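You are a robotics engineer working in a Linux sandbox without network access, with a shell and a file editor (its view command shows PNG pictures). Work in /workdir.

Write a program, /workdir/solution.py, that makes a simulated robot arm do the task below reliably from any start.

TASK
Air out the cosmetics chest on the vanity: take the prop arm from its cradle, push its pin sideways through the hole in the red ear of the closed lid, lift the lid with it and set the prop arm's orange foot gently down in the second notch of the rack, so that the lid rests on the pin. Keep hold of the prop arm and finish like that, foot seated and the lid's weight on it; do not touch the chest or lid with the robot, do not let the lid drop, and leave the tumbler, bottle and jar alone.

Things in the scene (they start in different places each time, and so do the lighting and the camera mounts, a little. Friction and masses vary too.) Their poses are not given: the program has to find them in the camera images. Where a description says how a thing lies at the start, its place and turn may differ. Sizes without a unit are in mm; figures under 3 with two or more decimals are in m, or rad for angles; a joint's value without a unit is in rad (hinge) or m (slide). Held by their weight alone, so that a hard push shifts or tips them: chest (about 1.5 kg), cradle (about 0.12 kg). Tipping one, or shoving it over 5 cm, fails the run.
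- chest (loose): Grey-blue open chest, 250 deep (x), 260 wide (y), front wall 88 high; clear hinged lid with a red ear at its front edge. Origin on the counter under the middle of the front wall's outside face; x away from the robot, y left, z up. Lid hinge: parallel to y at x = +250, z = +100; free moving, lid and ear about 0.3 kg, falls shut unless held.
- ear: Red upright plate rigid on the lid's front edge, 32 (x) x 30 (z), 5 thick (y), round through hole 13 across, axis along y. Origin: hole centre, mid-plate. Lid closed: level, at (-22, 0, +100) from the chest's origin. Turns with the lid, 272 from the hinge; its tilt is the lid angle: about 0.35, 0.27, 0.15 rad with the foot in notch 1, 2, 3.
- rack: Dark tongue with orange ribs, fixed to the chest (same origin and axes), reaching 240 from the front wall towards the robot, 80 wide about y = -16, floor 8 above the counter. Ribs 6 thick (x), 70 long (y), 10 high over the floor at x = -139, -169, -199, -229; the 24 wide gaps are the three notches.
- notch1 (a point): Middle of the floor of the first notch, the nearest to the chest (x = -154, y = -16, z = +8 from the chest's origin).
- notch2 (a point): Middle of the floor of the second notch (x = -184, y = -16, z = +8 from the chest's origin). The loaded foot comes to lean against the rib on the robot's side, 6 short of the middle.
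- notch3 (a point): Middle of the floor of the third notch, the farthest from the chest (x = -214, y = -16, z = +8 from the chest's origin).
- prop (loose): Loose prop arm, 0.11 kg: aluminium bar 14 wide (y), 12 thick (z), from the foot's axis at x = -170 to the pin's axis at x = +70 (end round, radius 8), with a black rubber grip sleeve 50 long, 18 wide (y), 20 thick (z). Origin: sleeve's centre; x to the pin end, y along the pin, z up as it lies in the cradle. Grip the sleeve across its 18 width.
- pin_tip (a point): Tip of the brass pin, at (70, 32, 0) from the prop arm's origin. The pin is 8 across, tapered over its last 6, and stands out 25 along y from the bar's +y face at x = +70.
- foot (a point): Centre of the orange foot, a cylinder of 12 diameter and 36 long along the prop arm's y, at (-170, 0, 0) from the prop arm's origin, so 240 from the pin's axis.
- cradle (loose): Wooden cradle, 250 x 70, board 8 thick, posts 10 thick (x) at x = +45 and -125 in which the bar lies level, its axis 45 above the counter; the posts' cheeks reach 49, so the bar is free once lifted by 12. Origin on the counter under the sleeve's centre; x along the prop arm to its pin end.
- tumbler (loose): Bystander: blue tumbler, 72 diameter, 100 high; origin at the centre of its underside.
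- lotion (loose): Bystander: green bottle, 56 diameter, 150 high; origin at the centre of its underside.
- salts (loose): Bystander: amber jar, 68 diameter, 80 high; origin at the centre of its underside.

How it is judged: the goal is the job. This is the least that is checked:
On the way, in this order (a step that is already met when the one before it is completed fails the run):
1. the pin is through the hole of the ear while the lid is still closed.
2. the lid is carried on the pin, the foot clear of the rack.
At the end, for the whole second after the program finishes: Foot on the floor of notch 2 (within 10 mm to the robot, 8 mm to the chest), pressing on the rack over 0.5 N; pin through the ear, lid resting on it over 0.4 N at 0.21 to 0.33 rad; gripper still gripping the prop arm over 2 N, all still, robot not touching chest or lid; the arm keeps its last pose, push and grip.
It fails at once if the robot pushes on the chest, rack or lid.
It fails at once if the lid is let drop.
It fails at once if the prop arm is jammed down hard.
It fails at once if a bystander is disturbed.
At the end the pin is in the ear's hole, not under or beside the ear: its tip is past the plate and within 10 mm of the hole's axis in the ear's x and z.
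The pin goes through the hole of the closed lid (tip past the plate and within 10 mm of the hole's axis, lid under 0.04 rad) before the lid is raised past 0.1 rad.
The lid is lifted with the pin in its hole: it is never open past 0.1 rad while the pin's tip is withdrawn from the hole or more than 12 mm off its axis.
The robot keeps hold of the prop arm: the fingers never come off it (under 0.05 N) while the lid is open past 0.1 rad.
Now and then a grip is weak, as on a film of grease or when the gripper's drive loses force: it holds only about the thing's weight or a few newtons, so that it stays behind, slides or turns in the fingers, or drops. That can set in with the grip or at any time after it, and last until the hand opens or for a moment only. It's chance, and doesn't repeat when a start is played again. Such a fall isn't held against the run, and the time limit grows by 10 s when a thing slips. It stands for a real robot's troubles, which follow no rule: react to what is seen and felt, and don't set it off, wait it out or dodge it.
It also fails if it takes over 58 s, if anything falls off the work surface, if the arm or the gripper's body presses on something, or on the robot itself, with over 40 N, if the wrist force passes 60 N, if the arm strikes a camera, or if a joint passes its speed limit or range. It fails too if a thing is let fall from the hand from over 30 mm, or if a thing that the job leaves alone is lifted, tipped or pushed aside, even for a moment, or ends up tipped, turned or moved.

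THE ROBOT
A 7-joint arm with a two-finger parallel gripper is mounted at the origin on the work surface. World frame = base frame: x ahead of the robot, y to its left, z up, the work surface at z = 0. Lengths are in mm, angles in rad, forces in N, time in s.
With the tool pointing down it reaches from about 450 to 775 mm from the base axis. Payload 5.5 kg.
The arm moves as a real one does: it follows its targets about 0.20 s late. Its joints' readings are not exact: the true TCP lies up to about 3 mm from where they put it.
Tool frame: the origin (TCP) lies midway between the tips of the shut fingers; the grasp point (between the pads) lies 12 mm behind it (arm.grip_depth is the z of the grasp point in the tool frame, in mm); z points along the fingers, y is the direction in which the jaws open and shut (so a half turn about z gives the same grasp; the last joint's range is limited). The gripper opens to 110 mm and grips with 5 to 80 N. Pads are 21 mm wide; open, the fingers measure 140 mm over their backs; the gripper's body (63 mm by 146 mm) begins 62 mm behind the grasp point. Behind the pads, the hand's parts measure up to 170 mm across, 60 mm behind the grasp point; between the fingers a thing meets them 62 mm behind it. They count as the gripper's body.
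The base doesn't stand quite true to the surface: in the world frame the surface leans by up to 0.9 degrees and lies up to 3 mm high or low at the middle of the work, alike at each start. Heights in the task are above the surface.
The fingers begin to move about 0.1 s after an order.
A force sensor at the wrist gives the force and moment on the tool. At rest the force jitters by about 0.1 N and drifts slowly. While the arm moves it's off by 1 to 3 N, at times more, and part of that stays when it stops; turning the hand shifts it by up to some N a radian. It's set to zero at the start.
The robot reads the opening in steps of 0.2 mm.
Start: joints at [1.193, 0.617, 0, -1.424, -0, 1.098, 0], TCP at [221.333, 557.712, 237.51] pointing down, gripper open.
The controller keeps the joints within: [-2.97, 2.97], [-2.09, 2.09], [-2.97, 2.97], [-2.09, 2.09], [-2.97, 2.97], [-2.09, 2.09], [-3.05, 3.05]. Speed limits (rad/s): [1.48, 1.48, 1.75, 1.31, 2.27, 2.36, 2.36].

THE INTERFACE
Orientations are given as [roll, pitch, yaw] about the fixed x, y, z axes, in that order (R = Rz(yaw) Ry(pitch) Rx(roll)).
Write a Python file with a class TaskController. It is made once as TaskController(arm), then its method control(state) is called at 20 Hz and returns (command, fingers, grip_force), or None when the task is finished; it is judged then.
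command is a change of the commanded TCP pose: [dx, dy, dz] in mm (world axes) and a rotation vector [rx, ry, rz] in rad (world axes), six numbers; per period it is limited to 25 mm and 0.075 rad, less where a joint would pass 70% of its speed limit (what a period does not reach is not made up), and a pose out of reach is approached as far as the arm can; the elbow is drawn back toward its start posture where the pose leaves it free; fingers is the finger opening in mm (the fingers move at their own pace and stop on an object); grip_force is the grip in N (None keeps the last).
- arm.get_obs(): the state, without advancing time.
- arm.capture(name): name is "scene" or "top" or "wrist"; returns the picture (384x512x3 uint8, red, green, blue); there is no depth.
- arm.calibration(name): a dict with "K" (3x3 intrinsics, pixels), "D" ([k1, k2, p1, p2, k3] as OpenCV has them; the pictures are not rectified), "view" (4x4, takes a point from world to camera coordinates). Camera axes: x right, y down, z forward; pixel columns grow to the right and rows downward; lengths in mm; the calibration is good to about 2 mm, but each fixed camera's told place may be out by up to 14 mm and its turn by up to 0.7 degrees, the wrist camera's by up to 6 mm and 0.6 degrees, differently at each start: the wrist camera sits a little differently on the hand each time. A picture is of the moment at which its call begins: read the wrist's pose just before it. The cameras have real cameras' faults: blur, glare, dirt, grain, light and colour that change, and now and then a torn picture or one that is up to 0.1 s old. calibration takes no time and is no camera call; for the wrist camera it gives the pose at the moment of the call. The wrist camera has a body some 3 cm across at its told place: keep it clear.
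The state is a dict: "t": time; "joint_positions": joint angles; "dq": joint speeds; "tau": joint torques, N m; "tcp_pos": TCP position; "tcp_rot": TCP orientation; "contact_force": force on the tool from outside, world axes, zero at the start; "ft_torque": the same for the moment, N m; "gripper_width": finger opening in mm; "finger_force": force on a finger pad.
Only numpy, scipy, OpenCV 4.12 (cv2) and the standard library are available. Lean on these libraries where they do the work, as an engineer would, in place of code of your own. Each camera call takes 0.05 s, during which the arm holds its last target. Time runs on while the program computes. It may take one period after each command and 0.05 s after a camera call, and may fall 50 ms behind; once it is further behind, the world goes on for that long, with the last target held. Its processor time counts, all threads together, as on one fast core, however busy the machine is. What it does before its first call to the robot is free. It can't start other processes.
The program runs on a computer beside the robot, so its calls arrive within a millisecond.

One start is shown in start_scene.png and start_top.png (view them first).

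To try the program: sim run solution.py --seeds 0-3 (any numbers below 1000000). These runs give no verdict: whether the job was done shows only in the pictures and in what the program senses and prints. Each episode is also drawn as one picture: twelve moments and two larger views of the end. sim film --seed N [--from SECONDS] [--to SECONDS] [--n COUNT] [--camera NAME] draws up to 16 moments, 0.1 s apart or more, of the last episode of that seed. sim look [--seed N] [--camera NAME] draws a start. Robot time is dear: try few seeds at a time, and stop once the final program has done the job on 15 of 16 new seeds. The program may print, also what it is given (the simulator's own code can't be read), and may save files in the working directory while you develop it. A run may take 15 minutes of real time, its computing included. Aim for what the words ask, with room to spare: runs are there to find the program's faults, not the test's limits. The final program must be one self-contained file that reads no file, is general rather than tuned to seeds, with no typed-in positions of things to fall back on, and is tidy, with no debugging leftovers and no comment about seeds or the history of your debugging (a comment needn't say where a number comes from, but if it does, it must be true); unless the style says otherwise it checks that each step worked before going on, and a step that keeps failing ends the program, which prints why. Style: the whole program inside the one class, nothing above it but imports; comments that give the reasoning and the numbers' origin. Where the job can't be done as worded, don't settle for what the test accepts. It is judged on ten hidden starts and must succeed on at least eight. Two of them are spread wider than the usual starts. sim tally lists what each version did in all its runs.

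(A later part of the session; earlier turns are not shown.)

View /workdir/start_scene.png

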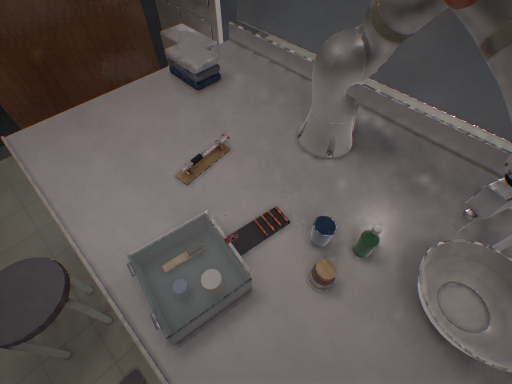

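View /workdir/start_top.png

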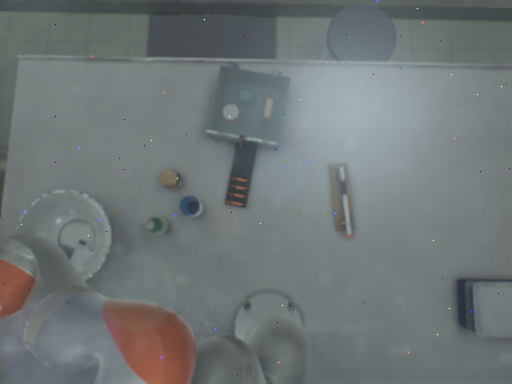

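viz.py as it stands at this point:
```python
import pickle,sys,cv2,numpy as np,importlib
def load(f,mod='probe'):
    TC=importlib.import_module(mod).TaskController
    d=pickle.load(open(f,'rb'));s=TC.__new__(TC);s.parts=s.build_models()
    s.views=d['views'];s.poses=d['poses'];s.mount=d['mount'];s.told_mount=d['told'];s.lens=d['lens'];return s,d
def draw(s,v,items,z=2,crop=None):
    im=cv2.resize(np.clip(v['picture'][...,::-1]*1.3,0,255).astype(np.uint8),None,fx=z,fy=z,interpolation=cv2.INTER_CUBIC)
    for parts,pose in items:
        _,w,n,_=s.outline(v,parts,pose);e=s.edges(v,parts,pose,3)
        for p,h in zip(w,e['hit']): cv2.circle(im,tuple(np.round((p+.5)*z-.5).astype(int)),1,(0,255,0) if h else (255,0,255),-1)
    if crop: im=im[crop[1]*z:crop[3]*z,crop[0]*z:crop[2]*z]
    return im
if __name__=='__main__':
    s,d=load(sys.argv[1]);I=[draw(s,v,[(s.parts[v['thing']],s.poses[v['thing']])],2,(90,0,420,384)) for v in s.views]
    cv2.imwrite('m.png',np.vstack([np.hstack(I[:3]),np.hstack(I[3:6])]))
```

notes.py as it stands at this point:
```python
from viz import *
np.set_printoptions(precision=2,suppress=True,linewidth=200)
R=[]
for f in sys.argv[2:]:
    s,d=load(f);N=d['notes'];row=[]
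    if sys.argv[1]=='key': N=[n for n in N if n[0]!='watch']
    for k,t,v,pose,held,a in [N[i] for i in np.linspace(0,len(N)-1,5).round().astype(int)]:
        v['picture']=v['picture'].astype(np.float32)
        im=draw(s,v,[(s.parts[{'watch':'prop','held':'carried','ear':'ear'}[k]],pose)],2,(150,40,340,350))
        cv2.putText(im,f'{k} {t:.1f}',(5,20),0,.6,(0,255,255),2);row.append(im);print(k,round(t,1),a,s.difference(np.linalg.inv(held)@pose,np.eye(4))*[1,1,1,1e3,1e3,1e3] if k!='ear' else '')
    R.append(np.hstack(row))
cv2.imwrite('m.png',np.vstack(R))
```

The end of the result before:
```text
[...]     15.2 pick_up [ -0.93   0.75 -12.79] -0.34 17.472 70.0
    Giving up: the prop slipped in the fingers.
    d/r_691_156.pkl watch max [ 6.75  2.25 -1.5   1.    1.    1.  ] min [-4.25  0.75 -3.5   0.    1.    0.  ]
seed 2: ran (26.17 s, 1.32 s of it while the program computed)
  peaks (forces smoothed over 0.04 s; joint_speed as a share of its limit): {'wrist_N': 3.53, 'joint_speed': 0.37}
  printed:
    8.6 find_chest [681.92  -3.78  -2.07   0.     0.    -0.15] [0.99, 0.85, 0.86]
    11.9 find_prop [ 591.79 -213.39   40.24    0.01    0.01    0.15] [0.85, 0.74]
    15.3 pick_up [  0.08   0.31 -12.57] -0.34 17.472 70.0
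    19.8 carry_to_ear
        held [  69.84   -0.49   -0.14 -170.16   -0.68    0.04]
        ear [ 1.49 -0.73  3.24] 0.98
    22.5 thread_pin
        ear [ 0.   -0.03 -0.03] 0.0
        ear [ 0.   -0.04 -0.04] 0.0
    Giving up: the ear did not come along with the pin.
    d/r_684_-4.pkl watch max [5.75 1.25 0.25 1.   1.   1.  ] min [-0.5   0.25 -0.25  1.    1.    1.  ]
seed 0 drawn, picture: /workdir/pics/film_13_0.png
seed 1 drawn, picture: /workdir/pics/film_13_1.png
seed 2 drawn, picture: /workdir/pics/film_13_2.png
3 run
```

```bash
cd /workdir; sed -i 's/(150,40,340,350)/(50,20,300,350)/; s/np.linspace(0,len(N)-1,5)/np.linspace(0,len(N)-1,4)/; s/if n\[0\]!=.watch.\]/if n[0]!="watch"] or N/' notes.py; python3 notes.py key d/r_696_116.pkl d/r_691_156.pkl d/r_684_-4.pkl | sed 's/np.float64//g'
cat > lg.py <<'E'
import pickle,numpy as np,sys
np.set_printoptions(precision=2,suppress=True,linewidth=200)
d=pickle.load(open(f'd/r_{sys.argv[1]}.pkl','rb'))
for p,st,T,pf in [l for l in d['log'] if float(sys.argv[2])<l[1]['t']<float(sys.argv[3])][::int(sys.argv[4])]:
    print(round(st['t'],2),p[:5],None if pf is None else pf.ravel().round(1),st['contact_force'].round(1),st['ft_torque'],round(st['gripper_width'],1),round(st['finger_force'],1))
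E
python3 lg.py 696_116 20 26 2
```

View /workdir/m.png

```text
held 20.2 (array([  70.9 ,    0.5 ,    2.54, -169.05,   -0.7 ,   -2.13]),) [  0.91   0.15   1.18  -0.   -19.47   5.04]
ear 20.2 (array([ 1.74, -1.07,  3.64]), (0.9787234042553191)) 
ear 24.0 (array([-0.,  0.,  0.]), (0.015873015873015872)) 
ear 24.0 (array([ 0.  , -0.01, -0.01]), (0.015873015873015872)) 
watch 15.6 ((1.0), (0.75), (-1.5), np.True_, np.True_, np.True_) [ 0.  0. -0.  0. -0.  0.]
watch 16.0 ((6.75), (1.75), (-1.75), np.True_, np.True_, np.False_) [ 0.  0. -0.  0. -0.  0.]
watch 16.0 ((6.75), (1.75), (-3.5), np.True_, np.True_, np.False_) [ 0.  0. -0.  0. -0.  0.]
watch 16.0 ((-4.25), (2.25), (-3.25), np.False_, np.True_, np.False_) [ 0.  0. -0.  0. -0.  0.]
held 19.8 (array([  69.84,   -0.49,   -0.14, -170.16,   -0.68,    0.04]),) [-0.16 -0.55 -0.09 -0.    0.75  0.79]
ear 19.8 (array([ 1.49, -0.73,  3.24]), (0.978021978021978)) 
ear 23.6 (array([ 0.  , -0.03, -0.03]), (0.0)) 
ear 23.6 (array([ 0.  , -0.04, -0.04]), (0.0)) 
20.01 carry [ -22.   -46.8   99.9 -260.8  -47.1   76. ] [ 1.5 -1.6 -1.8] [-0.12 -0.5   0.03] 17.5 70.0
20.11 carry [ -22.   -46.3   99.9 -260.8  -46.4   76. ] [ 1.7 -1.8 -1.6] [-0.12 -0.5   0.03] 17.5 70.0
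20.21 threa [ -23.8  -45.    96.3 -262.6  -45.    72.4] [ 1.5 -1.7 -1.7] [-0.12 -0.5   0.03] 17.5 70.0
20.46 threa [ -23.7  -44.9   96.3 -262.5  -44.9   72.4] [ 1.5 -1.8 -1.8] [-0.13 -0.5   0.03] 17.5 70.0
20.56 threa [ -23.6  -44.6   96.7 -262.4  -44.6   72.8] [ 1.5 -2.  -1.9] [-0.13 -0.49  0.04] 17.5 70.0
20.66 threa [ -22.7  -43.2   98.5 -261.5  -43.2   74.5] [ 1.7 -2.  -2. ] [-0.12 -0.5   0.04] 17.5 70.0
20.81 threa [ -22.3  -42.5   99.4 -261.1  -42.5   75.4] [ 1.4 -1.8 -1.5] [-0.12 -0.51  0.02] 17.5 70.0
20.91 threa [ -22.1  -42.2   99.7 -260.9  -42.2   75.8] [ 1.5 -1.8 -1.7] [-0.13 -0.49  0.03] 17.5 70.0
21.01 threa [ -22.   -42.1   99.9 -260.8  -42.1   75.9] [ 1.4 -1.8 -1.8] [-0.13 -0.5   0.03] 17.5 70.0
21.11 threa [ -22.   -42.    99.9 -260.8  -42.    76. ] [ 1.5 -1.9 -1.6] [-0.14 -0.5   0.03] 17.5 70.0
21.21 threa [ -22.   -41.9   99.9 -260.8  -41.9   76. ] [ 1.4 -2.  -1.7] [-0.12 -0.5   0.04] 17.5 70.0
21.31 threa [ -22.   -41.5  100.  -260.8  -41.4   76. ] [ 1.3 -1.8 -1.8] [-0.12 -0.49  0.03] 17.5 70.0
21.41 threa [ -22.   -40.5  100.  -260.8  -40.6   76. ] [ 1.4 -1.5 -1.5] [-0.13 -0.51  0.03] 17.5 70.0
21.51 threa [ -22.   -39.4  100.  -260.8  -39.4   76. ] [ 1.4 -1.7 -1.9] [-0.13 -0.49  0.03] 17.5 70.0
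21.61 threa [ -22.   -37.8  100.  -260.8  -37.8   76. ] [ 1.5 -1.7 -1.9] [-0.13 -0.5   0.03] 17.5 70.0
21.71 threa [ -22.   -35.9  100.  -260.8  -35.9   76. ] [ 1.4 -2.  -1.9] [-0.11 -0.5   0.04] 17.5 70.0
21.81 threa [ -22.   -33.8  100.  -260.8  -33.8   76. ] [ 1.7 -1.7 -1.7] [-0.13 -0.5   0.03] 17.5 70.0
21.91 threa [ -22.   -31.8   99.9 -260.8  -31.7   76. ] [ 0.7 -5.1 -1.1] [-0.66 -0.36 -0.02] 17.5 70.0
22.01 threa [ -22.   -29.5   99.9 -260.8  -29.5   76. ] [ 1.  -4.3 -1.4] [-0.59 -0.41 -0.03] 17.5 70.0
22.11 threa [ -22.   -27.2   99.9 -260.8  -27.2   76. ] [ 1.2 -4.7 -1.4] [-0.59 -0.42 -0.03] 17.5 70.0
22.21 threa [ -22.   -25.    99.9 -260.8  -24.9   76. ] [ 1.2 -4.5 -1.7] [-0.59 -0.43 -0.04] 17.5 70.0
22.31 threa [ -22.   -22.8   99.9 -260.8  -22.8   76. ] [ 1.2 -4.4 -1.4] [-0.59 -0.44 -0.04] 17.5 70.0
22.41 threa [ -22.   -20.9   99.9 -260.8  -20.9   76. ] [ 1.1 -4.4 -1.5] [-0.59 -0.44 -0.04] 17.5 70.0
22.51 threa [ -22.   -19.3   99.9 -260.8  -19.2   76. ] [ 1.1 -4.4 -1.2] [-0.59 -0.44 -0.05] 17.5 70.0
22.61 threa [ -22.   -17.9   99.9 -260.8  -17.9   76. ] [ 0.8 -4.6 -1.2] [-0.59 -0.43 -0.05] 17.5 70.0
22.71 threa [ -22.   -17.    99.9 -260.8  -17.    76. ] [ 1.3 -4.5 -1.4] [-0.59 -0.45 -0.04] 17.5 70.0
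22.81 threa [ -22.   -16.6   99.9 -260.8  -16.5   76. ] [ 1.1 -4.5 -1.4] [-0.59 -0.45 -0.05] 17.5 70.0
22.91 threa [ -22.   -16.4   99.9 -260.8  -16.3   76. ] [ 1.2 -4.4 -1.3] [-0.59 -0.46 -0.05] 17.5 70.0
23.01 lift_ [ -22.   -16.3   99.9 -260.8  -16.2   76. ] [ 1.2 -4.5 -1.3] [-0.6  -0.46 -0.05] 17.5 70.0
23.11 lift_ [ -22.   -16.3  100.1 -260.7  -16.2   75.9] [ 1.5 -4.5 -2. ] [-0.61 -0.49 -0.04] 17.5 70.0
23.21 lift_ [ -22.   -16.3  101.1 -260.6  -16.3   75.3] [ 0.9 -4.1 -2.4] [-0.57 -0.35 -0.03] 17.5 70.0
23.36 lift_ [ -21.9  -16.2  104.9 -259.9  -16.2   73.6] [ 0.8 -4.  -1.9] [-0.55 -0.3  -0.03] 17.5 70.0
23.46 lift_ [ -21.9  -16.2  107.6 -259.3  -16.2   72.4] [ 0.9 -4.2 -2.1] [-0.54 -0.29 -0.05] 17.5 70.0
23.56 lift_ [ -21.8  -16.2  110.7 -258.4  -16.2   71. ] [ 1.6 -3.2 -1.9] [-0.37 -0.32 -0.01] 17.5 70.0
23.71 lift_ [ -21.6  -16.   114.6 -257.3  -16.    69.4] [ 1.  -1.9 -1.1] [-0.1  -0.33  0.02] 17.5 70.0
23.81 lift_ [ -21.5  -16.   115.7 -256.9  -16.    68.9] [ 1.6 -1.8 -1.5] [-0.11 -0.33  0.03] 17.5 70.0
23.91 lift_ [ -21.5  -16.   116.  -256.8  -16.    68.7] [ 1.6 -1.9 -1.5] [-0.09 -0.33  0.03] 17.5 70.0
24.01 lift_ [ -21.5  -16.   116.3 -256.8  -16.    68.6] [ 1.4 -1.9 -1.6] [-0.11 -0.33  0.03] 17.5 70.0
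24.41 lift_ [ -21.5  -16.   116.3 -256.7  -16.    68.6] [ 1.6 -1.8 -1.6] [-0.1  -0.34  0.02] 17.5 70.0
24.51 lift_ [ -21.5  -16.   116.3 -256.7  -16.    68.6] [ 1.6 -1.9 -1.6] [-0.1  -0.33  0.03] 17.5 70.0
24.61 lift_ [ -21.5  -16.   116.3 -256.7  -16.    68.6] [ 1.7 -1.8 -1.6] [-0.1  -0.33  0.03] 17.5 70.0
24.71 lift_ [ -21.5  -16.   116.3 -256.7  -16.    68.6] [ 1.6 -1.9 -1.7] [-0.1  -0.33  0.03] 17.5 70.0
24.81 lift_ [ -21.5  -16.   116.3 -256.7  -16.    68.6] [ 1.5 -1.8 -1.7] [-0.1  -0.34  0.04] 17.5 70.0
24.91 lift_ [ -21.5  -16.   116.3 -256.7  -16.    68.6] [ 1.5 -1.8 -1.6] [-0.11 -0.34  0.02] 17.5 70.0
25.01 lift_ [ -21.5  -16.   116.3 -256.7  -16.    68.6] [ 1.5 -1.8 -1.6] [-0.1  -0.34  0.02] 17.5 70.0
25.11 lift_ [ -21.5  -16.   116.3 -256.7  -16.    68.6] [ 1.6 -1.9 -1.7] [-0.09 -0.34  0.03] 17.5 70.0
25.21 lift_ [ -21.5  -16.   116.3 -256.7  -16.    68.6] [ 1.6 -1.8 -1.6] [-0.09 -0.34  0.04] 17.5 70.0
25.31 lift_ [ -21.5  -16.   116.3 -256.7  -16.    68.6] [ 1.6 -1.8 -1.5] [-0.09 -0.33  0.02] 17.5 70.0
```

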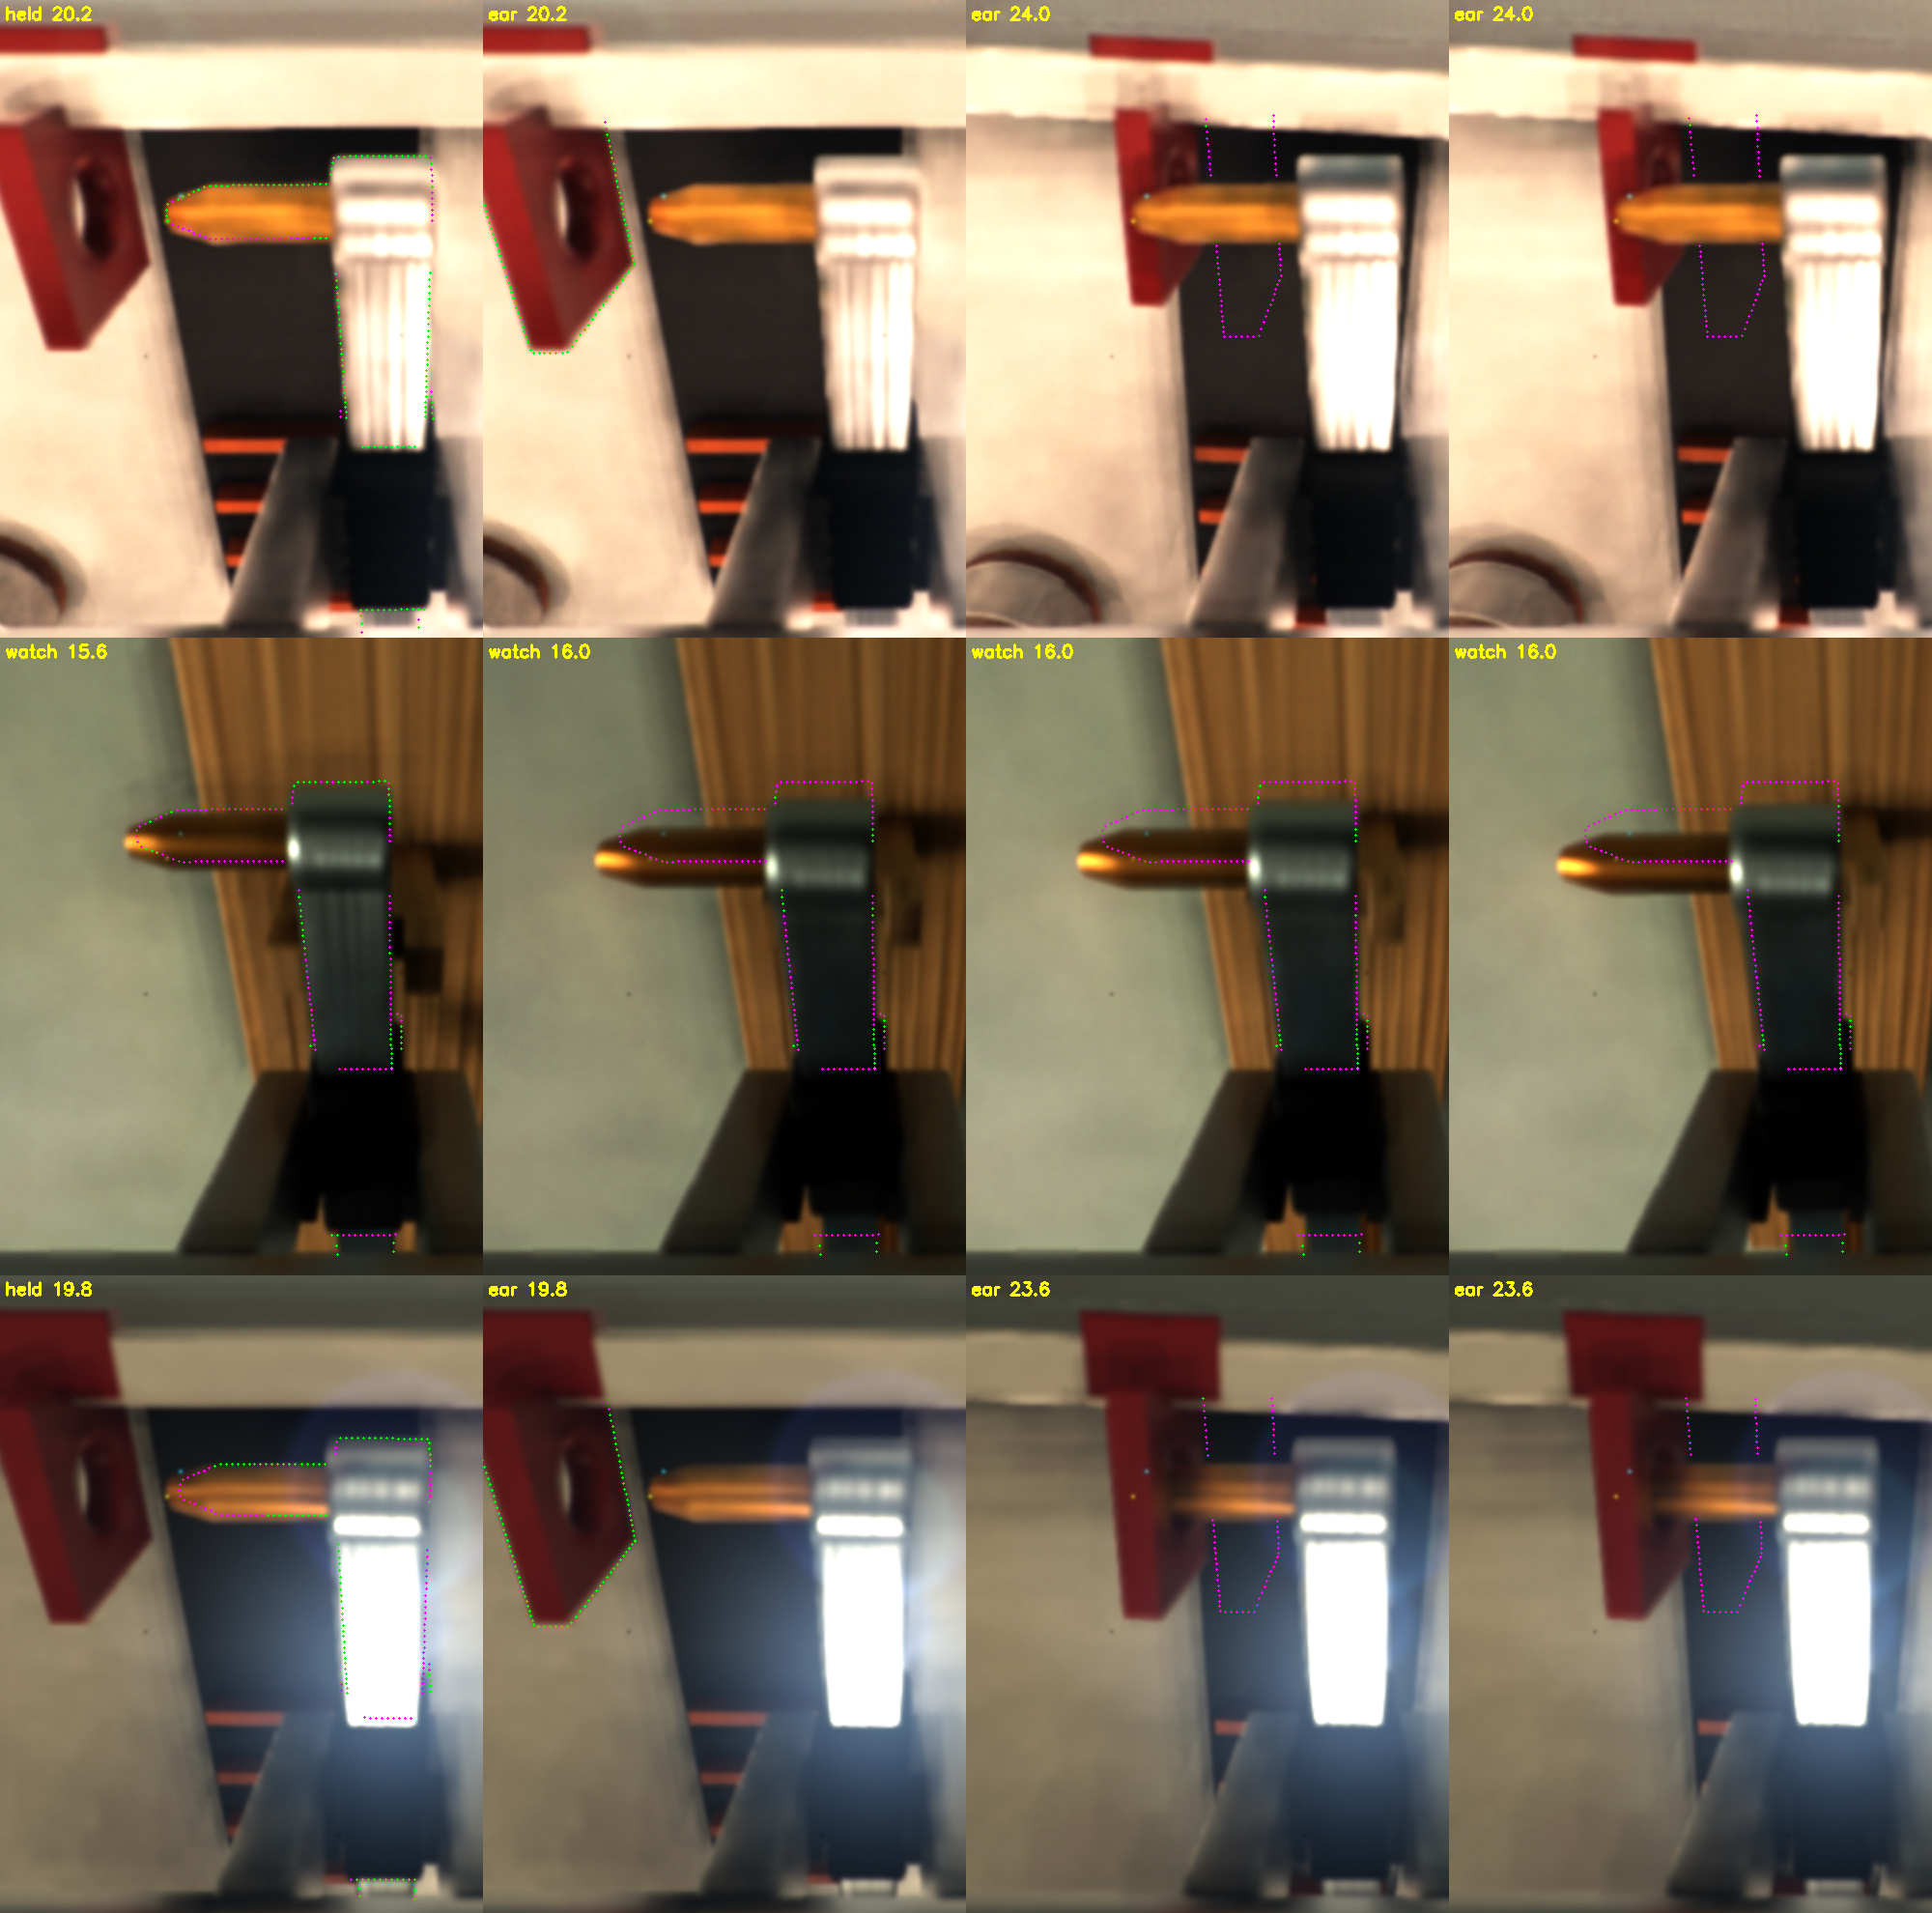

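```bash
cd /workdir; cat > t2.py <<'E'
from viz import *
import glob,copy
from scipy.optimize import least_squares
np.set_printoptions(precision=2,suppress=True,linewidth=200)
for sk in ([1e-4]*6,[10,1e-4,1e-4,1e-4,1e-6,1e-6],[10,2,6,6,.05,.05]):
  print('=====',sk)
  for f in ('696_116','684_-4','691_156'):
    s,d=load(f'd/r_{f}.pkl');V=list(s.views)
    m=s.mount;s.mount=s.told_mount;s.find_pads(V[0]);s.mount=m
    P0=dict(s.poses);H=None
    for k,t,v,pose,held,a in d['notes']:
        v['picture']=v['picture'].astype(np.float32)
        if k=='ear' and a[1]>.5: V.append(dict(v,thing='chest',edges=s.edges(v,s.parts['ear'],pose,3)))
        if k=='held': H=(s.edges(v,s.parts['carried'],s.fit_one(v,s.parts['carried'],pose,[2,1,2,0,.03,.01],(9,9,4)),3),held)
    T0=[v['tool'] for v in V];L0=copy.deepcopy(s.lens);n=len(V)
    sig=np.r_[np.repeat([3,.005,20,.01,20,.01],3),sk,[3,1,3,.005,.03,.01],[.3]*3*n]
    def setx(x):
        y=x*sig;s.mount=s.told_mount@s.pose(y[:3],y[3:6]);s.poses={'chest':s.levelled(P0['chest'])@s.pose(y[6:9],y[9:12]),'prop':s.levelled(P0['prop'])@s.pose(y[12:15],y[15:18])}
        for i,v in enumerate(V): v['tool']=s.pose(y[30+3*i:33+3*i])@T0[i]
        s.lens=dict(K=L0['K']+[[y[18],0,y[20]],[0,y[18]+y[19],y[21]],[0,0,0]],D=L0['D']+[y[22],y[23],0,0,0]);return y
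    def raw(e,T): return ((s.pixels(s.lens,s.apply(T,e['points']))-e['pixels'])*e['normals']).sum(1)*e['weights']
    def res(x):
        y=setx(x);return [raw(s.pad_edges,np.linalg.inv(s.mount))]+[raw(v['edges'],np.linalg.inv(v['tool']@s.mount)@s.poses[v['thing']]) for v in V]+([raw(H[0],np.linalg.inv(s.mount)@H[1]@s.pose(y[24:27],y[27:30]))] if H else [])
    x=np.zeros(len(sig));w=1
    for it in range(8):
        r=least_squares(lambda x:np.r_[x,w*np.concatenate(res(x))],x,max_nfev=4);x=r.x;w=1.5/np.sqrt(1+(np.concatenate(res(x))/.7)**2)
    y=setx(x)
    print(f,round(r.cost),'mount',s.difference(s.mount,s.told_mount)*[1,1,1,1e3,1e3,1e3],'K',y[18:24]*[1,1,1,1,100,100]);print('  ',[s.difference(p,np.eye(4))[2:5]*[1,1e3,1e3] for p in s.poses.values()],'held',y[24:30]*[1,1,1,1e3,1e3,1e3],np.array([np.abs(r).mean() for r in res(x)]))
for f in ('696_116','684_-4','691_156'):
    s,d=load(f'd/r_{f}.pkl');print([(round(n[1],1),*map(float,n[5][:3])) for n in d['notes'] if n[0]=='watch'])
E
python3 t2.py; python3 lg.py 691_156 15 17.5 3
```

```text
===== [0.0001, 0.0001, 0.0001, 0.0001, 0.0001, 0.0001]
696_116 217 mount [-3.22  2.95  1.62 13.76 -3.93 -1.18] K [-0.  0.  0. -0.  0.  0.]
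   [array([-0.54, -9.19, -8.99]), array([39.95, 18.4 ,  0.62])] held [  1.92  -0.17   1.19   2.56 -40.88   9.03] [0.25 0.1  0.21 0.26 0.23 0.62 0.31 0.7  0.59]
684_-4 211 mount [-4.9   0.81 -1.02  1.61 -1.59 -7.63] K [-0.  0.  0.  0.  0.  0.]
   [array([-0.9 , -9.1 , -7.19]), array([40.2 , 18.78,  1.59])] held [ 0.06 -0.89 -1.    7.53  8.03  8.21] [0.24 0.11 0.16 0.22 0.32 0.66 0.46 0.5  0.58]
691_156 142 mount [-3.21 -4.44  0.22  5.48 -0.57  3.34] K [ 0.  0. -0.  0.  0.  0.]
   [array([-1.36, -3.33, -3.02]), array([40.12,  5.9 ,  4.9 ])] held [ 0.  0.  0. -0.  0.  0.] [0.24 0.09 0.12 0.15 0.43 0.43 0.54]
===== [10, 0.0001, 0.0001, 0.0001, 1e-06, 1e-06]
696_116 208 mount [-2.7   2.8   3.49 13.85 -3.38  0.22] K [-4.6  0.  -0.  -0.   0.   0. ]
   [array([-0.56, -7.52, -3.4 ]), array([40.66, 17.29,  3.94])] held [  1.45  -0.22   0.92   2.44 -35.6    8.01] [0.25 0.09 0.2  0.26 0.25 0.63 0.31 0.56 0.59]
684_-4 200 mount [-4.32  0.63  0.88  1.76 -1.25 -5.71] K [-4.55  0.    0.   -0.    0.    0.  ]
   [array([-0.91, -7.49, -2.16]), array([40.79, 18.86,  2.53])] held [-0.32 -0.92 -1.17  7.35 11.81  6.45] [0.21 0.1  0.15 0.22 0.35 0.66 0.46 0.39 0.58]
691_156 142 mount [-3.22 -4.44  0.13  5.47 -0.65  3.29] K [ 0.19  0.   -0.    0.    0.    0.  ]
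   [array([-1.39, -3.32, -3.21]), array([40.1 ,  5.98,  4.72])] held [-0.  0.  0. -0.  0.  0.] [0.24 0.09 0.12 0.15 0.43 0.43 0.54]
===== [10, 2, 6, 6, 0.05, 0.05]
696_116 193 mount [-2.31  2.63  3.7   9.18 -6.29  0.86] K [-8.14  2.89 -1.21 -1.04  4.35 -5.75]
   [array([ 0.05, -6.04, -7.05]), array([40.74, 15.28,  0.25])] held [  1.29  -0.29   0.87   1.77 -45.16   8.18] [0.23 0.11 0.19 0.22 0.22 0.61 0.31 0.51 0.55]
684_-4 187 mount [-4.01  0.46  0.91  1.19 -2.65 -7.09] K [-7.27  3.26  0.55 -0.53  3.94 -5.5 ]
   [array([-0.52, -5.59, -6.53]), array([40.39, 17.49,  0.02])] held [-0.7  -0.82 -1.48  7.35  4.13  5.71] [0.16 0.12 0.16 0.19 0.32 0.64 0.46 0.35 0.56]
691_156 139 mount [-2.86 -4.39  1.26  2.3   2.69  2.72] K [-3.54  2.92 -1.01  0.63  1.68  0.21]
   [array([-0.46, -2.66, -5.29]), array([39.39,  2.56,  4.62])] held [-0. -0.  0. -0. -0. -0.] [0.19 0.09 0.12 0.14 0.42 0.38 0.55]
[(15.6, 0.0, 0.0, 0.0), (16.0, 0.0, 0.0, 0.0), (16.5, 0.0, 0.0, 0.25), (16.8, 0.0, 0.0, 0.0), (17.6, 0.0, 0.0, 0.0), (17.9, 0.0, 0.25, 0.0), (18.3, 0.0, 0.75, 0.0), (18.6, 0.0, 0.25, 0.0), (19.0, 6.5, 0.25, 0.0), (19.3, 0.5, 0.25, 0.0), (19.7, 0.5, 0.0, 0.25), (20.7, 0.0, 0.0, 0.25), (23.3, -0.25, 0.0, 0.25), (23.6, -0.25, 0.0, 0.25)]
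[(15.8, 0.0, 0.25, 0.0), (16.1, -0.25, 0.25, -0.25), (16.6, -0.25, 0.25, 0.0), (17.0, 0.25, 0.25, -0.25), (17.3, -0.25, 0.25, -0.25), (18.1, -0.25, 0.25, 0.0), (18.4, 5.75, 0.5, 0.0), (18.8, 0.0, 0.75, 0.0), (19.1, 4.0, 1.25, 0.0), (19.1, 4.5, 1.25, 0.0), (19.1, -0.5, 1.25, 0.0), (20.2, -0.5, 1.25, 0.0), (22.8, -0.5, 0.25, 0.0), (23.2, -0.5, 0.5, 0.25)]
[(15.6, 1.0, 0.75, -1.5), (16.0, 6.75, 1.75, -1.75), (16.0, 6.75, 1.75, -3.5), (16.0, -4.25, 2.25, -3.25)]
15.04 pick_ None [-0.6  0.   0.2] [ 0.15 -0.48  0.  ] 22.2 0.0
15.19 carry [-130.3 -356.2   41.  -368.2 -388.1   42.3] [-0.8 -0.   0.6] [ 0.15 -0.44 -0.  ] 17.5 70.0
15.49 carry [-130.3 -356.2   41.2 -368.2 -388.1   42.5] [-0.7 -0.1 -1. ] [ 0.18 -0.55  0.01] 17.8 23.1
15.64 carry [-130.4 -356.2   46.8 -368.2 -388.1   48.1] [-1.  -0.2 -1.5] [ 0.19 -0.56  0.01] 17.8 23.1
15.84 carry [-130.3 -356.2   53.7 -368.2 -388.1   55.1] [-0.9 -0.3 -1.3] [ 0.18 -0.55  0.01] 17.8 23.1
15.99 carry [-130.2 -356.3   70.  -368.1 -388.2   71.3] [-0.9 -0.3 -0.7] [ 0.18 -0.53 -0.  ] 17.8 23.1
16.29 carry [-130.2 -356.3   71.5 -368.1 -388.2   72.7] [-0.7  0.1 -0.8] [ 0.2  -0.58  0.01] 17.5 70.0
16.44 carry [-130.3 -356.2   70.5 -368.1 -388.1   71.8] [-0.7 -0.1 -1. ] [ 0.19 -0.58 -0.  ] 17.5 70.0
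16.59 carry [-130.3 -356.1   70.2 -368.1 -388.1   71.5] [-0.8 -0.1 -1. ] [ 0.2  -0.58 -0.  ] 17.5 70.0
16.74 carry [-130.3 -356.1   70.1 -368.1 -388.1   71.4] [-0.7 -0.  -0.9] [ 0.19 -0.57  0.  ] 17.5 70.0
16.89 carry [-130.3 -356.1   70.1 -368.1 -388.1   71.4] [-0.7 -0.  -0.9] [ 0.2  -0.57 -0.  ] 17.5 70.0
17.04 carry [-130.3 -356.1   70.1 -368.1 -388.1   71.4] [-0.8 -0.2 -0.9] [ 0.2  -0.58  0.01] 17.5 70.0
17.19 carry [-130.3 -356.1   70.1 -368.1 -388.1   71.4] [-0.8 -0.  -0.9] [ 0.19 -0.58  0.01] 17.5 70.0
17.34 carry [-130.3 -356.1   70.1 -368.1 -388.1   71.4] [-0.8 -0.1 -1. ] [ 0.19 -0.59 -0.  ] 17.5 70.0
17.49 carry [-130.3 -356.1   70.1 -368.1 -388.1   71.4] [-0.7 -0.1 -0.9] [ 0.19 -0.59  0.01] 17.5 70.0
```

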